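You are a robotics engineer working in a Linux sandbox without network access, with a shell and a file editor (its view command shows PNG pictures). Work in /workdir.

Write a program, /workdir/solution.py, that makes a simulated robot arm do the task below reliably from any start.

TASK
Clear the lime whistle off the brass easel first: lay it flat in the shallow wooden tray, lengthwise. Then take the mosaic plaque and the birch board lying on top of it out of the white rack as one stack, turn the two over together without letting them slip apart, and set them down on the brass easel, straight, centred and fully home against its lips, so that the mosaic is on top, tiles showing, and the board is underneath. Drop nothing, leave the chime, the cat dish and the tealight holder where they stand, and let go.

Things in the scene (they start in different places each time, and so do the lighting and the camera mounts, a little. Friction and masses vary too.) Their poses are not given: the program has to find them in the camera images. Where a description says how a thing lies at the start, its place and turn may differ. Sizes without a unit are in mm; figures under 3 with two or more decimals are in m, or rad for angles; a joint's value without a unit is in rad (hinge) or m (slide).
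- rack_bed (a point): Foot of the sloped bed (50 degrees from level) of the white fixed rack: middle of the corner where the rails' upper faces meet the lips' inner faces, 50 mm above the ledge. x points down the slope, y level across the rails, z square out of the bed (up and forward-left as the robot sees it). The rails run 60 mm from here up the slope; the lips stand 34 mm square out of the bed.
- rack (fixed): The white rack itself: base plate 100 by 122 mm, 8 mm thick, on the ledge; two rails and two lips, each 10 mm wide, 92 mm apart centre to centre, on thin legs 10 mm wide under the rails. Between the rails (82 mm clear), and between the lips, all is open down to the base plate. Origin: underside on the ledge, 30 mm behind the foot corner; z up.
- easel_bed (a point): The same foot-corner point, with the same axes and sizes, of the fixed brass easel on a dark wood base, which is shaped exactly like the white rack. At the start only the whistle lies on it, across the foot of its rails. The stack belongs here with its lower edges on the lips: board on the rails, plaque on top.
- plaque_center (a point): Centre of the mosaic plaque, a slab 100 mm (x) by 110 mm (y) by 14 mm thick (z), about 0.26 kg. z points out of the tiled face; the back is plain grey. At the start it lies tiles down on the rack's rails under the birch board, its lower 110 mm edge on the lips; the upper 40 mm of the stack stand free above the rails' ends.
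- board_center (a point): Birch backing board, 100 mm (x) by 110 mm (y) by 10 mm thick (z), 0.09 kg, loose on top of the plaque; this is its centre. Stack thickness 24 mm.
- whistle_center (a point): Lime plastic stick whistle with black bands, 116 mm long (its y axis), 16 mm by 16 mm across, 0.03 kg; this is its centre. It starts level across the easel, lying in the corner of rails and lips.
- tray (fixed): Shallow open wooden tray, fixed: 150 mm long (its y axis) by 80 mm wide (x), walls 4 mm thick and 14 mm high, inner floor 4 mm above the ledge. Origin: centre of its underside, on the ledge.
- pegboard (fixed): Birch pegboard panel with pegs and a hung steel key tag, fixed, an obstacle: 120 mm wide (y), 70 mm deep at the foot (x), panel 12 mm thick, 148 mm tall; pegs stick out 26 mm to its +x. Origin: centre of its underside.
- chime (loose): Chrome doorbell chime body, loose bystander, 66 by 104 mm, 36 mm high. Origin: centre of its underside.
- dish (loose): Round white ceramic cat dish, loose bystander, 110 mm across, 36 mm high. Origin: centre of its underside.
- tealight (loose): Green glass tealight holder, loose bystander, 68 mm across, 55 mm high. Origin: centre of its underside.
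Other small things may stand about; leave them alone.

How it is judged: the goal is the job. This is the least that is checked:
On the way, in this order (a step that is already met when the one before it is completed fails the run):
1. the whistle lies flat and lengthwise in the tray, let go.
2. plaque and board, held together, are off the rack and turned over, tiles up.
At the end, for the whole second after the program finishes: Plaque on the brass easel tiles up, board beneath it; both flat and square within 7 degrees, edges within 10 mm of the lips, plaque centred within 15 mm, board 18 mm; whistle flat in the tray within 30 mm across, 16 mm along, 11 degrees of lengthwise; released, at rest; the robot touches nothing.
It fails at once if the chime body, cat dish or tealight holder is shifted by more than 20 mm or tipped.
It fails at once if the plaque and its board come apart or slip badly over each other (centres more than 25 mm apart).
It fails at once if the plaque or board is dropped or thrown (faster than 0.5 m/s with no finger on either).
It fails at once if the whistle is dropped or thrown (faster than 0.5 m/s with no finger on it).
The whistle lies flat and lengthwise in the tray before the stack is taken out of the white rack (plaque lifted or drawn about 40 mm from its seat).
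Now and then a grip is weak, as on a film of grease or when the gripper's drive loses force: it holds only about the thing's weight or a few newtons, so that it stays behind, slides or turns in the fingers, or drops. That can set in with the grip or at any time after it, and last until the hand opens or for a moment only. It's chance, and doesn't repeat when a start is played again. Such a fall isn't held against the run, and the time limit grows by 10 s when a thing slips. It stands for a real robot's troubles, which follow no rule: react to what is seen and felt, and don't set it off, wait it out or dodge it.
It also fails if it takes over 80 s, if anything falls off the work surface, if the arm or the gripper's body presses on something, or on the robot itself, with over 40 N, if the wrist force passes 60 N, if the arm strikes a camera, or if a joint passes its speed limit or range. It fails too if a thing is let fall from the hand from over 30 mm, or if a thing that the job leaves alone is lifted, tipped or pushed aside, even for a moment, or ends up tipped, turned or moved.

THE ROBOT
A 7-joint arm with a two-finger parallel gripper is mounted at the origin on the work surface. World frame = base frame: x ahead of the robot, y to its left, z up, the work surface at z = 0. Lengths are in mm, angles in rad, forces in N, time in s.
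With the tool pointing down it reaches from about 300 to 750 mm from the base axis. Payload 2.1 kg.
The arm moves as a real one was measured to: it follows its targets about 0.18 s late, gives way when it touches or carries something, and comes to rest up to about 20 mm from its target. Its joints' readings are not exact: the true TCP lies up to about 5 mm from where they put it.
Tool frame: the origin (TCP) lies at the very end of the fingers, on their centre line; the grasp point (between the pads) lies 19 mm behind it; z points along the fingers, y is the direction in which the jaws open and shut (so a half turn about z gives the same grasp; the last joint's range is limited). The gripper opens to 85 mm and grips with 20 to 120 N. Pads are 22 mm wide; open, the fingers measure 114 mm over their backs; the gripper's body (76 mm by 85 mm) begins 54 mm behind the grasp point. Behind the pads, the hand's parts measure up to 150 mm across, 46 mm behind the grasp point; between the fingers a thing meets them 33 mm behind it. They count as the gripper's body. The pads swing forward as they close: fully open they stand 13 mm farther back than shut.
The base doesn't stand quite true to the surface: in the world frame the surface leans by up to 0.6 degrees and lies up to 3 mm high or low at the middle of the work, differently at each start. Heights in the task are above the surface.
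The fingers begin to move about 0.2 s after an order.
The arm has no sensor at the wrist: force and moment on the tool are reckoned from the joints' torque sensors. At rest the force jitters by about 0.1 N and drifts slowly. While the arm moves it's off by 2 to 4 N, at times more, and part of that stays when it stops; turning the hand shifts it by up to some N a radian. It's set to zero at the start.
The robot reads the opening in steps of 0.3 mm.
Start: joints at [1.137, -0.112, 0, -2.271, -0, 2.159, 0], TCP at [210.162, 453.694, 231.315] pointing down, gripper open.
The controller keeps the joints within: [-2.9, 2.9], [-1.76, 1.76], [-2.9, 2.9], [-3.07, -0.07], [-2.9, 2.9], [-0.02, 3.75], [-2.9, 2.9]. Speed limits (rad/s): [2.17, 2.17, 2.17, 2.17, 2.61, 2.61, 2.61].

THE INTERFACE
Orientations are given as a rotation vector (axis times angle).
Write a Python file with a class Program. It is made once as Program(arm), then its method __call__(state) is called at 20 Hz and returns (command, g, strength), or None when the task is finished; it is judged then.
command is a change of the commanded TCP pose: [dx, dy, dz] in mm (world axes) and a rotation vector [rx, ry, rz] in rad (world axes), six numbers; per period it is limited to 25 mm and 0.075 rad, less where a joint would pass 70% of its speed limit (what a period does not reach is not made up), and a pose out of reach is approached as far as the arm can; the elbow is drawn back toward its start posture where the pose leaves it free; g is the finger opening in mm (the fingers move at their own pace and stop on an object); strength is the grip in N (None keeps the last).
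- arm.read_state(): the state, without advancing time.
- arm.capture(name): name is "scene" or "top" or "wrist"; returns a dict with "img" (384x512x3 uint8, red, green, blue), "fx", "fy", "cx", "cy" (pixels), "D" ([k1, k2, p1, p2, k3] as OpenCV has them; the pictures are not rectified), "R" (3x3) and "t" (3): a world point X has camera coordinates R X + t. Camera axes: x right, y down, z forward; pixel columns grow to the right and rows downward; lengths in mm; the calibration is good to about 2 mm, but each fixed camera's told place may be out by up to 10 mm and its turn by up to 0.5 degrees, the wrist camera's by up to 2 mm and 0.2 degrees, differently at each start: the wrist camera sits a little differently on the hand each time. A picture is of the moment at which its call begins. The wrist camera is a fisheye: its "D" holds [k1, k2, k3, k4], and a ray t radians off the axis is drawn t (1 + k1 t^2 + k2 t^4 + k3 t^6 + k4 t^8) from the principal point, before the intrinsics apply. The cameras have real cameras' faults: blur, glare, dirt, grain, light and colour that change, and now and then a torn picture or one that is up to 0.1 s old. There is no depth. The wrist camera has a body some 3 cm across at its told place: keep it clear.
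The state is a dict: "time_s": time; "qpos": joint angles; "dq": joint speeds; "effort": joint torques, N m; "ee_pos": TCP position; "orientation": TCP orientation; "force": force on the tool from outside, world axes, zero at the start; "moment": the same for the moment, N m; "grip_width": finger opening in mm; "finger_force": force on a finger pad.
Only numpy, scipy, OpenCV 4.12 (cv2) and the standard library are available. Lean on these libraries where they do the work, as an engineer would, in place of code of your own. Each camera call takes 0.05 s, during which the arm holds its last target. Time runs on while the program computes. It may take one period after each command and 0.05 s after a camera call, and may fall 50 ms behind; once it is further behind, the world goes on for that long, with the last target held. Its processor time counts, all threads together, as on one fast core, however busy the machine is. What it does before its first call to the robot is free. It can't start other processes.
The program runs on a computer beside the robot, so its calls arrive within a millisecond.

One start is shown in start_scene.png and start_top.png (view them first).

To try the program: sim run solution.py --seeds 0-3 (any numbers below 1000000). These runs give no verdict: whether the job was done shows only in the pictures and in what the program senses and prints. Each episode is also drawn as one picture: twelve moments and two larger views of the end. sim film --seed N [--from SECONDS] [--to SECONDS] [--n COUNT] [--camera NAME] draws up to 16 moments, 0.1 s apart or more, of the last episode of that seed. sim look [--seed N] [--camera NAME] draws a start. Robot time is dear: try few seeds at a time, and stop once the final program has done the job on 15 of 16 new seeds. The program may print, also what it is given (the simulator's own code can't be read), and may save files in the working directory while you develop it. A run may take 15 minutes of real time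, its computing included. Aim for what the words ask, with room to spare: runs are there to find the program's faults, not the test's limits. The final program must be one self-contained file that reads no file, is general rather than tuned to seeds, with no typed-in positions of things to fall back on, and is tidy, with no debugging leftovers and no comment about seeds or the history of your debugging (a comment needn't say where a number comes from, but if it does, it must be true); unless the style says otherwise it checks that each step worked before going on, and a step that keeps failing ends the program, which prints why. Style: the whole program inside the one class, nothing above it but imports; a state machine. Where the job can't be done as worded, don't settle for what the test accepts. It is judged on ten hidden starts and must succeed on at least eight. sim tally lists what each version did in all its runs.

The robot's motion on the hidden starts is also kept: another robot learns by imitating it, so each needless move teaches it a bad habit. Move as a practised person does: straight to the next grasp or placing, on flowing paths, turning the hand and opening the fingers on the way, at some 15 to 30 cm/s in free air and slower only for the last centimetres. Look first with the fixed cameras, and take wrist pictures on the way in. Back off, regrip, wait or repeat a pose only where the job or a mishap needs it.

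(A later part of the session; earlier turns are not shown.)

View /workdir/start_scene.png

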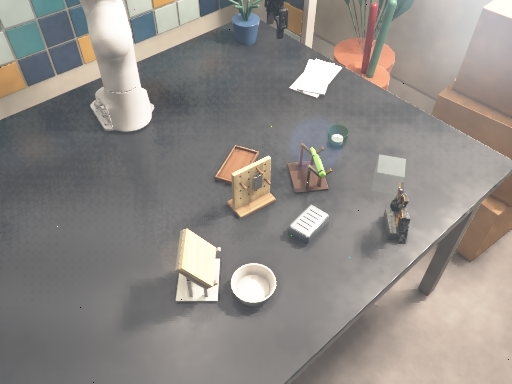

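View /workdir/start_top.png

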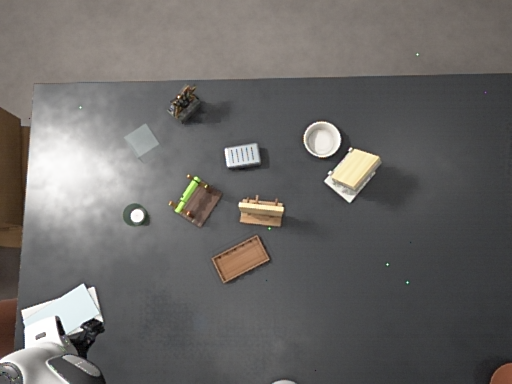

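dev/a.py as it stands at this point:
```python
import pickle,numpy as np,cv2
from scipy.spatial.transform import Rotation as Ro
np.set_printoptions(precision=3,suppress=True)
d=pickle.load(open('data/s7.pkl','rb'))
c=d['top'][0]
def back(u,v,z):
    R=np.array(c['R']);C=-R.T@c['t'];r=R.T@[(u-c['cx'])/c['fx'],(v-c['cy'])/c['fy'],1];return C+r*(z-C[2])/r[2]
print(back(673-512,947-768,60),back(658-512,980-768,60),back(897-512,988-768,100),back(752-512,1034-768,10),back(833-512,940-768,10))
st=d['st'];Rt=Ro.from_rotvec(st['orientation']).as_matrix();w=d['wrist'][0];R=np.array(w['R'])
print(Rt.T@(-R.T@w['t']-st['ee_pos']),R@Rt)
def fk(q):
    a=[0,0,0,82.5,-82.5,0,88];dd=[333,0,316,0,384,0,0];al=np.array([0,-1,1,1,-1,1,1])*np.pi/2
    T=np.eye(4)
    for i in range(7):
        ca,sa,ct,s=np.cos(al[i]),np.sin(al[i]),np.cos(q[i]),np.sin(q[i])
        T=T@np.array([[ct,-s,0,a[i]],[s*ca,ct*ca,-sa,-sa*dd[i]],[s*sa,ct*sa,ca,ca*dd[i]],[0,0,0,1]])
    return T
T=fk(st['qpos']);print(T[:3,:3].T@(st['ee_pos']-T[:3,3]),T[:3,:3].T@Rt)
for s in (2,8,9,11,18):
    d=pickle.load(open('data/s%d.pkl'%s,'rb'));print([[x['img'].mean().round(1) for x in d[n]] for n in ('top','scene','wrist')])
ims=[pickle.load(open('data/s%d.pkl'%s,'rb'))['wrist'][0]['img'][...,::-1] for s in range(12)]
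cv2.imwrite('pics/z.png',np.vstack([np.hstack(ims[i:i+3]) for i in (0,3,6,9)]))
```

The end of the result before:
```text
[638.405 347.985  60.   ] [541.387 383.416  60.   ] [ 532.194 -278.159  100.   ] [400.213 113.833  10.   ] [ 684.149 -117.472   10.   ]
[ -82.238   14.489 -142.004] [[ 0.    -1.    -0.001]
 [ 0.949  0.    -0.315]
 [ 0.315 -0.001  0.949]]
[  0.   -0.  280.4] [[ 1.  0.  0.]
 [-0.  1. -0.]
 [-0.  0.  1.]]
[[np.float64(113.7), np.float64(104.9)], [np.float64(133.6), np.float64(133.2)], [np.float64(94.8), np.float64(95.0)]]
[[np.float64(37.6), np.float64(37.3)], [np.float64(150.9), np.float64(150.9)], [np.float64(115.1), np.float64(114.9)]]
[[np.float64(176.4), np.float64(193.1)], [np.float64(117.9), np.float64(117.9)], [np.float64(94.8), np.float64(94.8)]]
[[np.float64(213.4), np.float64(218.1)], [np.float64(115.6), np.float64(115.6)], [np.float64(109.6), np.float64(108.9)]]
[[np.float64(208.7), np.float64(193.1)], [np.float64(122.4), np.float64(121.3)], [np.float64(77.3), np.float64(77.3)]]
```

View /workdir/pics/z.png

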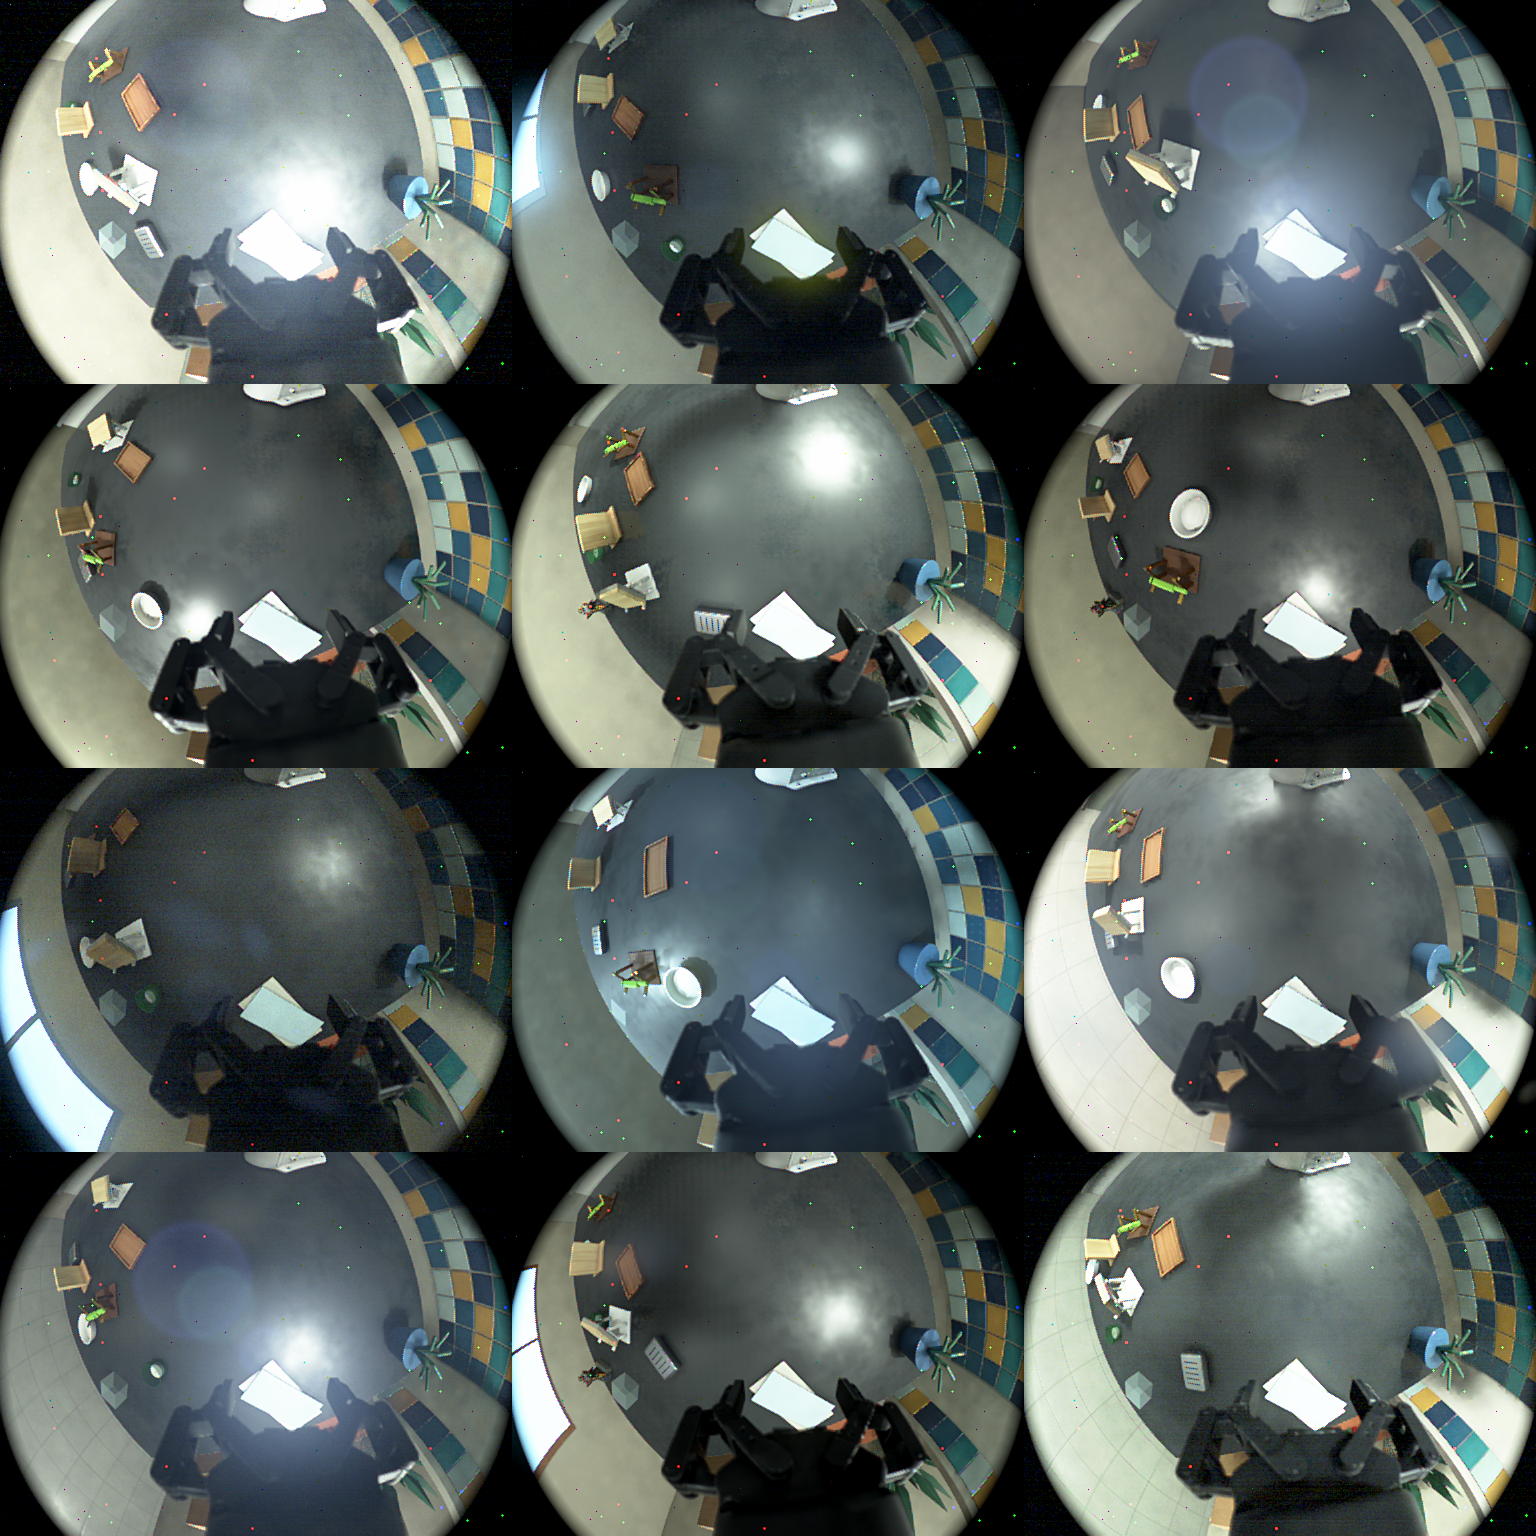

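```bash
cd /workdir; cat > dev/expl.py <<'E'
import pickle, numpy as np
from scipy.spatial.transform import Rotation as Ro
class Program:
    def __init__(s, arm):
        s.arm=arm; s.log=[]; s.pics=[]; s.gen=s.run()
        s.p=np.array([210.162, 453.694, 231.315]); s.R=None; s.g=85
    def move(s,p,R,T):
        p0,R0=s.p.copy(),s.R; rv=(R*R0.inv()).as_rotvec(); n=int(T*20)
        for i in range(1,n+1):
            u=i/n; u=u*u*(3-2*u)
            pn=p0+(p-p0)*u; Rn=Ro.from_rotvec(rv*u)*R0
            c=np.r_[pn-s.p,(Rn*s.R.inv()).as_rotvec()]; s.p,s.R=pn,Rn
            yield c
        for i in range(16): yield np.zeros(6)
        s.pics.append((s.st,s.arm.capture('wrist')))
    def ori(s,psi,tilt,sg):
        psi,t=np.radians([psi,tilt]); h=np.array([np.cos(psi),np.sin(psi),0]);U=np.array([0,0,1.])
        z=h*np.sin(t)-U*np.cos(t); y=sg*(h*np.cos(t)+U*np.sin(t))
        return Ro.from_matrix(np.c_[np.cross(y,z),y,z]),z
    def run(s):
        s.R=Ro.from_rotvec(s.st['orientation'])
        w=np.array([588,362,61.])
        R,z=s.ori(70,40,-1)
        yield from s.move(w-z*150,R,2.5)
        s.g=45
        yield from s.move(w-z*60,R,1.)
        R,z=s.ori(70,0,-1)
        yield from s.move(w+[50,-20,70],R,1.5)
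        R,z=s.ori(160,0,-1)
        yield from s.move(w+[0,-30,270-60],R,1.8)
        R,z=s.ori(70,10,-1)
        yield from s.move(np.array([400,114,80.]),R,2.2)
        yield from s.move(np.array([480,-100,230.]),R,1.5)
        w=np.array([520,-295,130.])
        R,z=s.ori(60,40,-1)
        yield from s.move(w-z*130,R,1.5)
        yield from s.move(w-z*50,R,1.)
    def __call__(s, st):
        s.st=st
        s.log.append((st,s.p.copy(),None if s.R is None else s.R.as_rotvec()))
        c=next(s.gen,None)
        if c is None:
            pickle.dump((s.log,s.pics),open('/workdir/data/expl.pkl','wb')); return None
        return c,s.g,None
E
sim run dev/expl.py --seeds 7; python3 -c "
import matplotlib" ; cat > dev/a.py <<'E'
import pickle,numpy as np,cv2
from scipy.spatial.transform import Rotation as Ro
np.set_printoptions(precision=2,suppress=True,linewidth=200)
log,pics=pickle.load(open('data/expl.pkl','rb'))
for st,p,r in log[1::4]:
    print('%.2f'%st['time_s'],p.round(0),st['ee_pos']-p,np.degrees((Ro.from_rotvec(st['orientation'])*Ro.from_rotvec(r).inv()).as_rotvec()),st['force'],st['qpos'],round(st['grip_width']))
ims=[c['img'][...,::-1] for _,c in pics];ims+=[ims[0]*0]
cv2.imwrite('pics/z.png',np.vstack([np.hstack(ims[i:i+3]) for i in (0,3,6)]))
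E
python3 dev/a.py
```

View /workdir/pics/z.png

```text
seed 7: ran (21.1 s)
  peaks (forces smoothed over 0.04 s; joint_speed as a share of its limit): {'wrist_N': 1.2, 'joint_speed': 0.55}
seed 7 drawn, picture: /workdir/pics/film_21_7.png
1 run
0.05 [211. 453. 231.] [-0.63 -0.27 -2.92] [-0.05 -0.02  0.1 ] [-0.03  0.09  0.02] [ 1.14 -0.11 -0.   -2.27  0.    2.16 -0.  ] 85
0.25 [220. 449. 230.] [-9.41  4.4  -1.44] [-1.13 -0.46  2.22] [-0.72  0.66  0.24] [ 1.14 -0.11 -0.   -2.27 -0.    2.16 -0.  ] 85
0.45 [240. 438. 227.] [-18.73  11.71  -0.04] [-2.73 -1.14  5.13] [-1.49  0.52  0.27] [ 1.13 -0.11 -0.02 -2.28  0.01  2.18  0.  ] 85
0.65 [268. 423. 222.] [-23.1   18.07  -1.85] [-3.88 -1.42  6.86] [-1.54  1.13  0.4 ] [ 1.1  -0.11 -0.05 -2.3   0.05  2.23  0.  ] 85
0.85 [303. 405. 216.] [-26.13  21.81  -3.15] [-4.74 -1.57  7.8 ] [-1.64  2.45  0.24] [ 1.05 -0.11 -0.09 -2.34  0.11  2.29 -0.  ] 85
1.05 [342. 384. 210.] [-29.51  23.15  -2.25] [-5.24 -1.6   8.05] [0.42 0.29 0.02] [ 1.01 -0.12 -0.15 -2.38  0.19  2.37 -0.  ] 85
1.25 [383. 363. 204.] [-33.06  22.36  -0.04] [-5.22 -1.53  8.39] [-1.33 -0.69 -0.71] [ 0.96 -0.12 -0.2  -2.41  0.31  2.44 -0.04] 85
1.45 [424. 341. 197.] [-36.98  19.97   4.64] [-4.64 -1.46  8.45] [-1.79 -2.06  1.19] [ 0.92 -0.11 -0.26 -2.43  0.47  2.49 -0.09] 85
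1.65 [463. 320. 191.] [-39.53  16.83   4.56] [-4.15 -1.33  8.01] [-2.34 -3.22  0.06] [ 0.88 -0.08 -0.31 -2.43  0.64  2.54 -0.15] 85
1.85 [497. 302. 185.] [-41.03  12.65   1.55] [-3.81 -0.98  7.15] [-2.46 -2.97 -1.02] [ 0.83 -0.03 -0.33 -2.41  0.82  2.56 -0.21] 85
2.05 [526. 287. 181.] [-36.22   9.87   0.88] [-3.26 -0.68  5.82] [-1.33 -2.49 -0.33] [ 0.77  0.02 -0.34 -2.37  0.97  2.56 -0.26] 85
2.25 [545. 277. 177.] [-27.19   4.66  -1.04] [-2.76 -0.43  3.86] [-3.57 -3.34 -2.16] [ 0.72  0.08 -0.34 -2.33  1.09  2.56 -0.28] 85
2.45 [555. 272. 176.] [-16.42  -1.34  -3.75] [-2.03  0.01  1.5 ] [-2.25 -3.31 -1.65] [ 0.68  0.12 -0.33 -2.3   1.16  2.56 -0.28] 85
2.65 [555. 271. 176.] [-8.07 -4.73 -5.98] [-1.33  0.38 -0.14] [-3.12 -2.2  -1.29] [ 0.64  0.13 -0.3  -2.28  1.18  2.56 -0.28] 85
2.85 [555. 271. 176.] [-7.27 -3.42 -5.93] [-1.11  0.43 -0.15] [-2.21 -2.61 -0.82] [ 0.61  0.14 -0.27 -2.28  1.18  2.56 -0.28] 85
3.05 [555. 271. 176.] [-7.42 -2.3  -5.77] [-0.92  0.49 -0.1 ] [-1.75 -3.19 -1.13] [ 0.59  0.14 -0.25 -2.28  1.18  2.56 -0.28] 85
3.25 [555. 271. 176.] [-7.41 -1.97 -5.78] [-0.76  0.57 -0.11] [-1.65 -3.34 -1.35] [ 0.56  0.14 -0.22 -2.28  1.18  2.56 -0.28] 85
3.50 [556. 275. 172.] [-8.68 -4.8  -1.57] [-0.58  0.65 -0.12] [-1.3  -3.81 -1.31] [ 0.54  0.14 -0.2  -2.28  1.18  2.56 -0.28] 85
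3.70 [561. 287. 156.] [-13.48 -13.01  11.33] [-0.41  0.83 -0.1 ] [-2.08 -5.03 -0.99] [ 0.52  0.14 -0.17 -2.28  1.19  2.56 -0.28] 66
3.90 [566. 303. 136.] [-16.92 -16.84  18.56] [-0.33  0.85 -0.19] [-2.22 -4.63 -0.66] [ 0.51  0.19 -0.14 -2.25  1.23  2.58 -0.3 ] 45
4.10 [572. 317. 118.] [-17.83 -15.29  15.51] [-0.54  0.98 -0.1 ] [-1.8  -4.19 -0.02] [ 0.5   0.26 -0.1  -2.21  1.28  2.61 -0.34] 45
4.30 [575. 325. 107.] [-15.57  -9.15   5.32] [-0.77  1.14  0.  ] [-2.05 -6.22 -0.03] [ 0.49  0.32 -0.06 -2.17  1.32  2.64 -0.36] 45
4.50 [575. 326. 107.] [-11.59  -2.09  -5.75] [-0.91  1.25  0.06] [-0.91 -4.74 -0.64] [ 0.48  0.36 -0.03 -2.14  1.33  2.65 -0.37] 45
4.70 [575. 326. 107.] [-8.96 -1.37 -6.16] [-0.72  1.17 -0.09] [-1.68 -3.82 -0.64] [ 0.46  0.37 -0.02 -2.13  1.33  2.66 -0.37] 45
4.90 [575. 326. 107.] [-7.71 -1.55 -5.28] [-0.52  1.09 -0.24] [-1.89 -3.93 -0.42] [ 0.44  0.37 -0.   -2.13  1.33  2.66 -0.37] 45
5.10 [575. 326. 107.] [-7.52 -1.05 -4.97] [-0.4   1.06 -0.34] [-1.74 -4.04 -0.27] [ 0.43  0.37  0.01 -2.13  1.33  2.66 -0.37] 45
5.35 [577. 326. 108.] [-9.01 -1.08 -5.28] [ 0.77  0.63 -0.46] [-2.06 -4.54 -0.48] [ 0.41  0.37  0.03 -2.13  1.33  2.67 -0.37] 45
5.55 [584. 328. 110.] [-14.21  -4.46  -7.27] [ 3.44 -1.13  0.5 ] [-3.12 -3.23 -1.77] [ 0.41  0.37  0.03 -2.12  1.27  2.68 -0.34] 45
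5.75 [594. 331. 114.] [-18.1   -7.77  -6.76] [ 5.37 -1.8   0.97] [-2.16 -4.62 -0.63] [ 0.43  0.37  0.02 -2.1   1.06  2.68 -0.14] 45
5.95 [606. 334. 119.] [-19.    -6.42  -5.23] [ 6.22 -2.9   0.74] [-2.91 -5.36 -1.1 ] [ 0.51  0.39 -0.05 -2.04  0.78  2.66  0.14] 45
6.15 [619. 337. 124.] [-22.28  -3.    -4.87] [ 6.84 -2.82  0.89] [-2.67 -4.46 -0.75] [ 0.59  0.43 -0.13 -1.93  0.53  2.55  0.39] 45
6.35 [629. 340. 128.] [-22.1   -2.91  -4.19] [ 6.47 -2.22  0.92] [-2.87 -4.34  0.73] [ 0.64  0.49 -0.19 -1.79  0.36  2.4   0.56] 45
6.55 [636. 342. 130.] [-18.36  -2.15  -3.72] [ 4.94 -1.37  0.92] [-1.87 -4.1   1.81] [ 0.66  0.57 -0.21 -1.64  0.25  2.26  0.67] 45
6.75 [638. 342. 131.] [-11.13   0.21  -4.25] [ 2.29 -0.44  0.91] [-0.76 -3.79  1.54] [ 0.66  0.63 -0.21 -1.51  0.19  2.15  0.72] 45
6.95 [638. 342. 131.] [-5.34  1.57 -6.3 ] [ 0.94 -0.42  0.91] [-1.21 -4.26  1.85] [ 0.66  0.66 -0.21 -1.47  0.17  2.13  0.74] 45
7.15 [638. 342. 131.] [-3.8   1.23 -6.7 ] [ 0.51 -0.58  0.92] [-1.59 -4.16  1.81] [ 0.65  0.67 -0.21 -1.46  0.15  2.12  0.75] 45
7.35 [638. 342. 131.] [-3.16  1.1  -6.54] [ 0.45 -0.62  0.92] [-1.31 -3.73  1.77] [ 0.64  0.67 -0.19 -1.45  0.14  2.12  0.75] 45
7.60 [638. 342. 131.] [-2.73  0.89 -7.26] [ 0.43 -0.57  0.7 ] [-1.4  -3.48  2.18] [ 0.63  0.67 -0.17 -1.45  0.13  2.12  0.76] 45
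7.80 [635. 341. 138.] [  0.1    1.63 -14.16] [ 0.36 -0.62 -3.46] [-1.16 -3.41  2.21] [ 0.62  0.67 -0.16 -1.45  0.11  2.12  0.76] 45
8.00 [630. 340. 153.] [  5.02   4.27 -25.46] [ 0.12 -0.78 -9.14] [-0.45 -3.97 -0.21] [ 0.6   0.66 -0.13 -1.45  0.09  2.12  0.71] 45
8.20 [623. 339. 173.] [  9.86   6.4  -31.01] [  0.23  -0.75 -12.6 ] [-0.88 -4.56 -3.11] [ 0.58  0.64 -0.1  -1.45  0.06  2.1   0.57] 45
8.40 [615. 337. 195.] [ 14.46   8.03 -30.3 ] [  0.52  -0.7  -14.57] [ 0.23 -2.95 -1.43] [ 0.54  0.6  -0.05 -1.45  0.04  2.06  0.37] 45
8.60 [607. 336. 218.] [ 16.41   9.26 -28.76] [  0.79  -0.58 -15.12] [ 1.15 -3.51 -0.24] [ 0.51  0.56 -0.01 -1.45  0.01  2.03  0.13] 45
8.80 [599. 334. 240.] [ 15.59   9.76 -26.51] [  0.99  -0.38 -14.24] [ 0.75 -0.89 -1.85] [ 0.49  0.51  0.03 -1.46 -0.    1.99 -0.11] 45
9.00 [593. 333. 257.] [ 13.48   9.81 -22.15] [  1.13  -0.22 -11.97] [ 0.54  1.01 -1.17] [ 0.46  0.47  0.06 -1.47 -0.01  1.96 -0.34] 45
9.20 [589. 332. 268.] [ 10.59   9.54 -15.93] [ 1.21 -0.13 -8.33] [ 0.04  0.59 -1.06] [ 0.45  0.44  0.08 -1.48 -0.02  1.93 -0.52] 45
9.40 [588. 332. 271.] [ 7.29  9.08 -8.33] [ 1.25 -0.12 -3.51] [-0.72 -0.22 -1.81] [ 0.45  0.42  0.08 -1.48 -0.02  1.91 -0.63] 45
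9.60 [588. 332. 271.] [ 6.12  8.68 -6.33] [ 1.22 -0.14 -1.61] [-0.78  1.14 -0.45] [ 0.45  0.42  0.08 -1.48 -0.02  1.91 -0.66] 45
9.80 [588. 332. 271.] [ 5.46  8.35 -7.42] [ 1.16 -0.03 -1.29] [-1.01  0.26  0.36] [ 0.45  0.42  0.08 -1.48 -0.02  1.91 -0.67] 45
10.00 [588. 332. 271.] [ 5.38  8.31 -7.55] [ 1.15 -0.01 -1.21] [-0.87  0.34  0.61] [ 0.45  0.42  0.08 -1.48 -0.02  1.91 -0.67] 45
10.25 [588. 332. 271.] [ 5.71  8.58 -7.26] [ 1.13 -0.02 -1.03] [-0.93  0.5   0.45] [ 0.45  0.42  0.08 -1.48 -0.02  1.91 -0.67] 45
10.45 [581. 324. 264.] [11.72 14.14 -1.85] [ 0.65 -0.09  1.94] [-0.83  2.27  1.2 ] [ 0.45  0.42  0.08 -1.49 -0.02  1.91 -0.67] 45
10.65 [568. 308. 250.] [20.08 18.49  4.97] [-0.66  0.1   6.64] [0.35 1.87 1.75] [ 0.45  0.39  0.07 -1.53 -0.02  1.92 -0.65] 45
10.85 [548. 286. 231.] [28.56 25.59 10.2 ] [-1.2  -0.08  9.57] [1.02 1.25 1.9 ] [ 0.45  0.35  0.05 -1.64  0.    1.98 -0.57] 45
11.05 [525. 260. 207.] [34.01 30.77 13.39] [-1.56 -0.19 11.48] [1.3  1.54 0.64] [ 0.45  0.28  0.02 -1.79  0.04  2.07 -0.45] 45
11.25 [500. 230. 182.] [36.36 32.91 14.88] [-1.81 -0.2  12.57] [ 1.12 -0.67  1.08] [ 0.44  0.2  -0.01 -1.97  0.07  2.18 -0.32] 45
11.45 [475. 201. 156.] [36.16 31.73 14.54] [-1.9  -0.14 12.85] [ 2.52 -1.81  0.75] [ 0.43  0.13 -0.03 -2.15  0.11  2.29 -0.17] 45
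11.65 [451. 173. 131.] [33.36 28.75 12.57] [-1.88 -0.04 12.36] [ 2.24 -1.8   1.9 ] [ 0.41  0.07 -0.05 -2.31  0.15  2.41 -0.04] 45
11.85 [429. 148. 110.] [28.28 24.52  9.31] [-1.75  0.08 11.12] [ 0.24 -1.47 -0.22] [ 0.39  0.02 -0.06 -2.46  0.2   2.52  0.08] 45
12.05 [413. 129.  93.] [21.48 18.88  4.88] [-1.54  0.22  9.12] [ 0.47 -3.    0.46] [ 0.36 -0.01 -0.07 -2.58  0.25  2.61  0.16] 45
12.25 [403. 117.  83.] [13.34 11.77 -0.8 ] [-1.27  0.4   6.37] [ 2.1  -3.69  0.22] [ 0.35 -0.03 -0.08 -2.67  0.3   2.69  0.22] 45
12.45 [400. 114.  80.] [ 4.38  3.45 -7.63] [-0.98  0.61  3.03] [-1.12 -3.79  0.88] [ 0.34 -0.04 -0.08 -2.72  0.33  2.73  0.25] 45
12.65 [400. 114.  80.] [ 1.06  0.91 -9.43] [-0.86  0.7   1.76] [-0.28 -2.26  0.68] [ 0.34 -0.05 -0.09 -2.73  0.34  2.74  0.26] 45
12.85 [400. 114.  80.] [ 1.51  1.11 -8.56] [-0.79  0.62  1.55] [-0.18 -2.31  0.2 ] [ 0.34 -0.05 -0.09 -2.73  0.34  2.74  0.26] 45
13.05 [400. 114.  80.] [ 1.63  1.02 -8.44] [-0.78  0.61  1.51] [-0.43 -2.16  0.35] [ 0.34 -0.05 -0.09 -2.73  0.34  2.74  0.26] 45
13.30 [400. 113.  80.] [ 1.47  1.38 -8.92] [-0.77  0.61  1.45] [-0.37 -2.26  0.63] [ 0.34 -0.05 -0.09 -2.73  0.34  2.74  0.26] 45
13.50 [406.  98.  91.] [ -3.19  14.9  -18.69] [-0.73  0.5   1.2 ] [-1.04 -1.62  0.25] [ 0.33 -0.05 -0.09 -2.73  0.34  2.74  0.26] 45
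13.70 [417.  68. 112.] [ -8.57  31.68 -31.85] [-0.59 -0.04 -0.2 ] [-1.9  -1.97 -1.58] [ 0.3  -0.07 -0.09 -2.73  0.33  2.73  0.26] 45
13.90 [432.  28. 140.] [-13.52  39.75 -38.61] [-0.54  0.03 -0.93] [-2.68 -2.35 -1.71] [ 0.25 -0.12 -0.13 -2.71  0.28  2.65  0.24] 45
14.10 [448. -14. 170.] [-13.98  41.43 -37.98] [-0.24 -0.15 -1.14] [-0.76 -2.77 -1.56] [ 0.18 -0.17 -0.18 -2.65  0.23  2.54  0.19] 45
14.30 [463. -54. 198.] [-13.2   38.67 -34.32] [ 0.02 -0.39 -1.24] [-3.14 -3.57  0.17] [ 0.12 -0.19 -0.22 -2.57  0.19  2.43  0.12] 45
14.50 [474. -84. 219.] [-11.09  31.26 -26.6 ] [ 0.26 -0.69 -1.31] [-2.19 -3.92 -1.04] [ 0.07 -0.19 -0.26 -2.48  0.18  2.33  0.07] 45
14.70 [480. -99. 230.] [ -7.89  18.81 -12.73] [ 0.49 -1.16 -1.38] [-1.39 -3.94 -2.02] [ 0.03 -0.19 -0.28 -2.41  0.17  2.26  0.02] 45
14.90 [ 480. -100.  230.] [-3.02  6.13 -2.73] [ 0.47 -1.3  -1.42] [-1.42 -5.24 -0.9 ] [ 0.01 -0.18 -0.28 -2.37  0.17  2.23  0.  ] 45
15.10 [ 480. -100.  230.] [-1.97  4.53 -4.29] [ 0.35 -1.04 -1.35] [-1.02 -4.87 -0.23] [ 0.   -0.17 -0.27 -2.36  0.17  2.22 -0.  ] 45
15.30 [ 480. -100.  230.] [-2.02  4.89 -5.58] [ 0.2  -0.86 -1.26] [-0.84 -5.42 -0.06] [-0.01 -0.17 -0.26 -2.36  0.17  2.22 -0.  ] 45
15.50 [ 480. -100.  230.] [-2.07  4.27 -5.38] [ 0.06 -0.87 -1.24] [-1.05 -5.18 -0.24] [-0.03 -0.17 -0.24 -2.36  0.17  2.22 -0.  ] 45
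15.75 [ 480. -107.  230.] [-2.18 10.93 -5.21] [-0.85 -0.51 -0.94] [-1.08 -4.71 -0.3 ] [-0.04 -0.17 -0.23 -2.36  0.17  2.22 -0.  ] 45
15.95 [ 480. -137.  230.] [-2.85 30.43 -5.21] [-3.49  0.62  0.04] [-1.35 -1.91  0.15] [-0.07 -0.16 -0.23 -2.36  0.19  2.22 -0.03] 45
16.15 [ 479. -181.  230.] [-4.01 45.63 -4.78] [-4.94  1.45  0.6 ] [-1.38 -0.72 -0.34] [-0.12 -0.14 -0.26 -2.33  0.26  2.2  -0.14] 45
16.35 [ 479. -234.  230.] [-6.9  51.4  -4.01] [-5.45  1.92  0.66] [-1.34 -4.   -0.46] [-0.19 -0.08 -0.32 -2.27  0.37  2.15 -0.3 ] 45
16.55 [ 479. -286.  230.] [-9.49 52.05 -2.78] [-5.31  2.08  0.44] [-1.95 -1.74 -1.02] [-0.28  0.01 -0.37 -2.17  0.5   2.05 -0.46] 45
16.75 [ 478. -330.  230.] [-10.27  46.13  -2.05] [-4.63  1.96  0.03] [-1.39 -3.17 -1.57] [-0.4   0.14 -0.39 -2.03  0.61  1.93 -0.58] 45
16.95 [ 478. -360.  230.] [-10.72  31.04  -3.38] [-3.38  1.67 -0.57] [-2.62 -5.19 -1.25] [-0.51  0.26 -0.38 -1.89  0.69  1.81 -0.65] 45
17.15 [ 478. -367.  230.] [-9.91  9.18 -6.93] [-1.49  1.13 -1.19] [-2.94 -4.84 -1.79] [-0.61  0.35 -0.34 -1.78  0.73  1.74 -0.67] 45
17.35 [ 478. -367.  230.] [-6.16  0.76 -9.59] [-0.75  0.73 -1.16] [-3.34 -4.4  -1.01] [-0.66  0.38 -0.3  -1.74  0.73  1.72 -0.67] 45
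17.55 [ 478. -367.  230.] [-1.02  3.55 -7.45] [-0.34 -0.   -0.73] [-2.55 -5.29 -2.1 ] [-0.69  0.39 -0.26 -1.73  0.73  1.72 -0.67] 45
17.75 [ 478. -367.  230.] [ 0.73  4.61 -6.22] [ 0.14 -0.56 -0.62] [-2.56 -5.32 -2.2 ] [-0.73  0.39 -0.22 -1.73  0.73  1.72 -0.67] 45
18.00 [ 478. -367.  229.] [-0.33  4.52 -5.71] [ 0.44 -0.78 -0.3 ] [-2.22 -4.95 -1.84] [-0.77  0.39 -0.18 -1.72  0.72  1.72 -0.67] 45
18.20 [ 482. -360.  220.] [-3.92 -0.9   3.3 ] [ 0.59 -0.91  0.01] [-2.72 -5.78 -1.55] [-0.79  0.39 -0.15 -1.72  0.71  1.72 -0.67] 45
18.40 [ 489. -348.  204.] [-4.88 -9.05 15.11] [ 0.33 -1.2   0.29] [-3.15 -6.44  0.82] [-0.8   0.39 -0.12 -1.73  0.71  1.74 -0.67] 45
18.60 [ 497. -335.  186.] [ -4.26 -10.73  15.64] [ 0.21 -0.97  0.38] [-3.08 -7.22 -0.16] [-0.81  0.4  -0.08 -1.76  0.71  1.8  -0.67] 45
18.80 [ 502. -326.  172.] [-2.78 -6.91  9.06] [ 0.14 -0.5   0.53] [-1.45 -5.07 -0.32] [-0.81  0.41 -0.05 -1.8   0.71  1.85 -0.67] 45
19.00 [ 504. -323.  168.] [ 0.21  0.29 -0.65] [ 0.11 -0.25  0.63] [-2.37 -6.53 -1.88] [-0.82  0.41 -0.02 -1.82  0.71  1.89 -0.67] 45
19.20 [ 504. -323.  168.] [ 1.57  2.95 -3.42] [ 0.26 -0.41  0.56] [-1.88 -7.   -2.14] [-0.83  0.42  0.   -1.83  0.71  1.9  -0.67] 45
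19.40 [ 504. -323.  168.] [ 1.64  1.81 -2.39] [ 0.44 -0.72  0.35] [-1.63 -5.83 -2.55] [-0.85  0.42  0.02 -1.83  0.71  1.9  -0.67] 45
19.60 [ 504. -323.  168.] [ 2.18  1.6  -1.68] [ 0.52 -0.97  0.3 ] [-1.84 -5.3  -3.41] [-0.86  0.42  0.04 -1.83  0.71  1.9  -0.67] 45
Traceback (most recent call last):
  File "<string>", line 2, in <module>
    import matplotlib
ModuleNotFoundError: No module named 'matplotlib'
```

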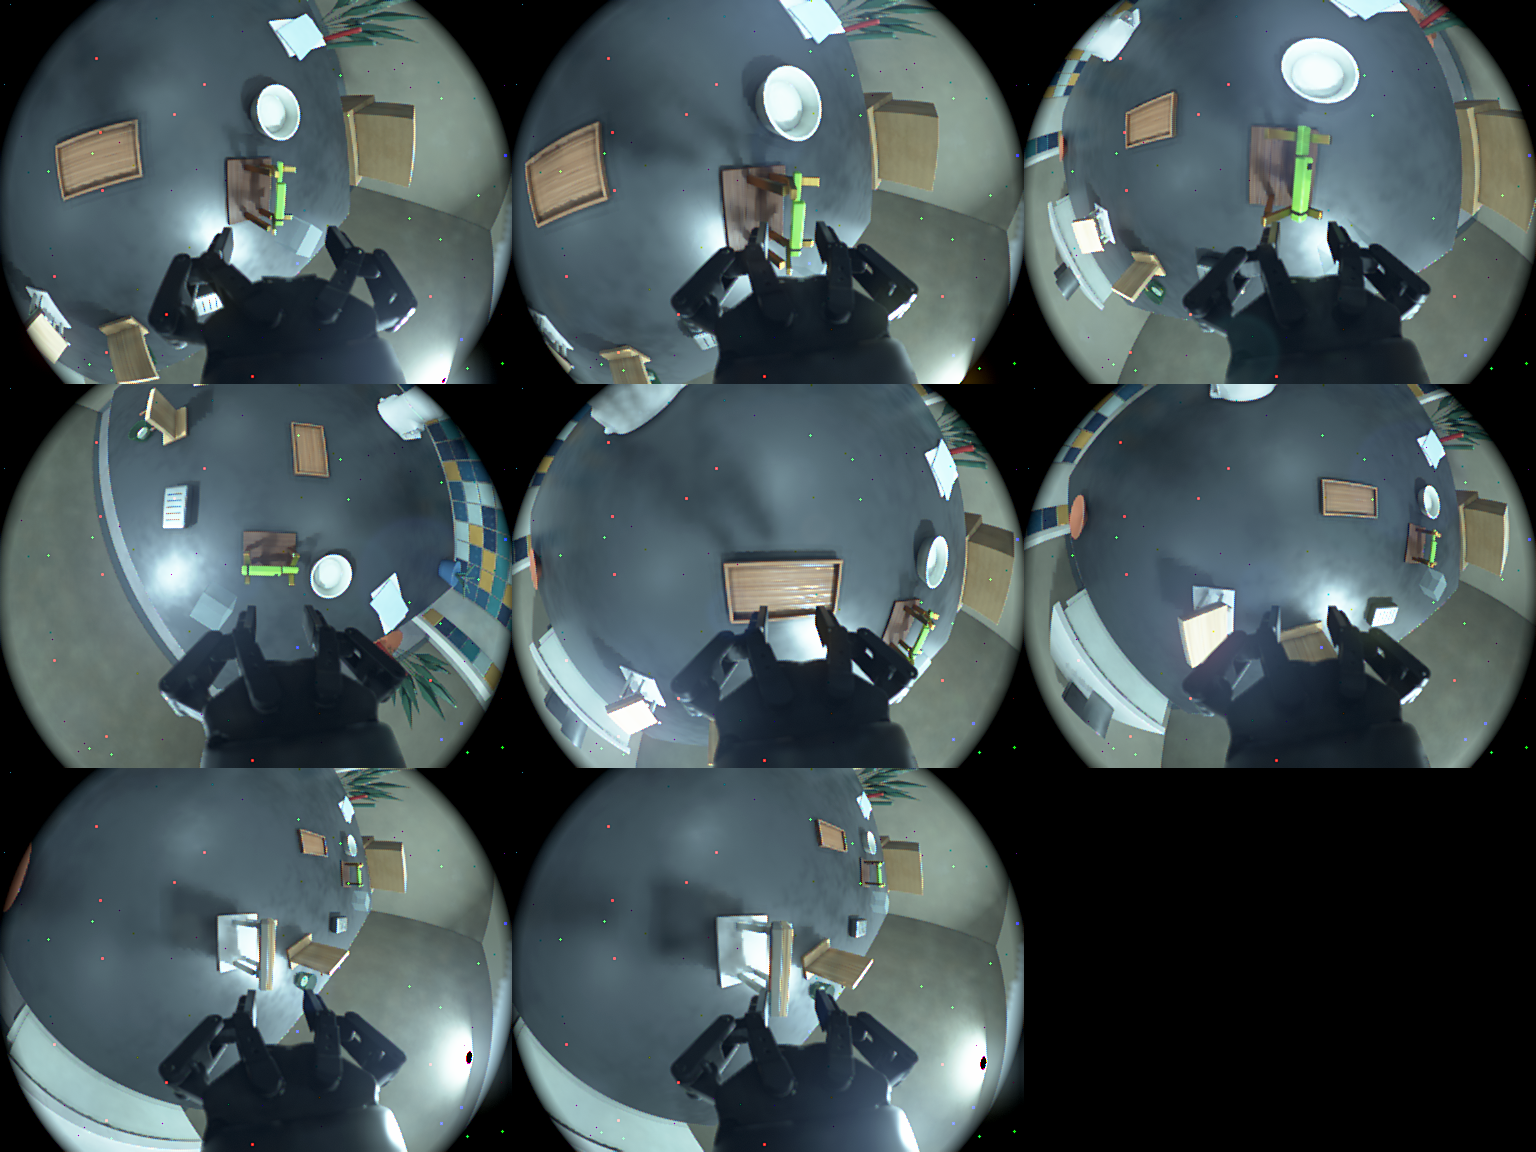

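```bash
cd /workdir; cat > dev/a.py <<'E'
import pickle,numpy as np,cv2
log,pics=pickle.load(open('data/expl.pkl','rb'))
def z(i,u,v,r=80,k=5): return cv2.resize((255*(pics[i][1]['img'][v-r:v+r,u-r:u+r,::-1]/255)**.7).astype(np.uint8),None,fx=k,fy=k,interpolation=cv2.INTER_CUBIC)
cv2.imwrite('pics/z.png',np.vstack([np.hstack([z(1,260,210),z(2,265,175)]),np.hstack([z(7,270,195),z(4,390,240)])]))
E
python3 dev/a.py
```

View /workdir/pics/z.png

View /workdir/pics/film_21_7.png

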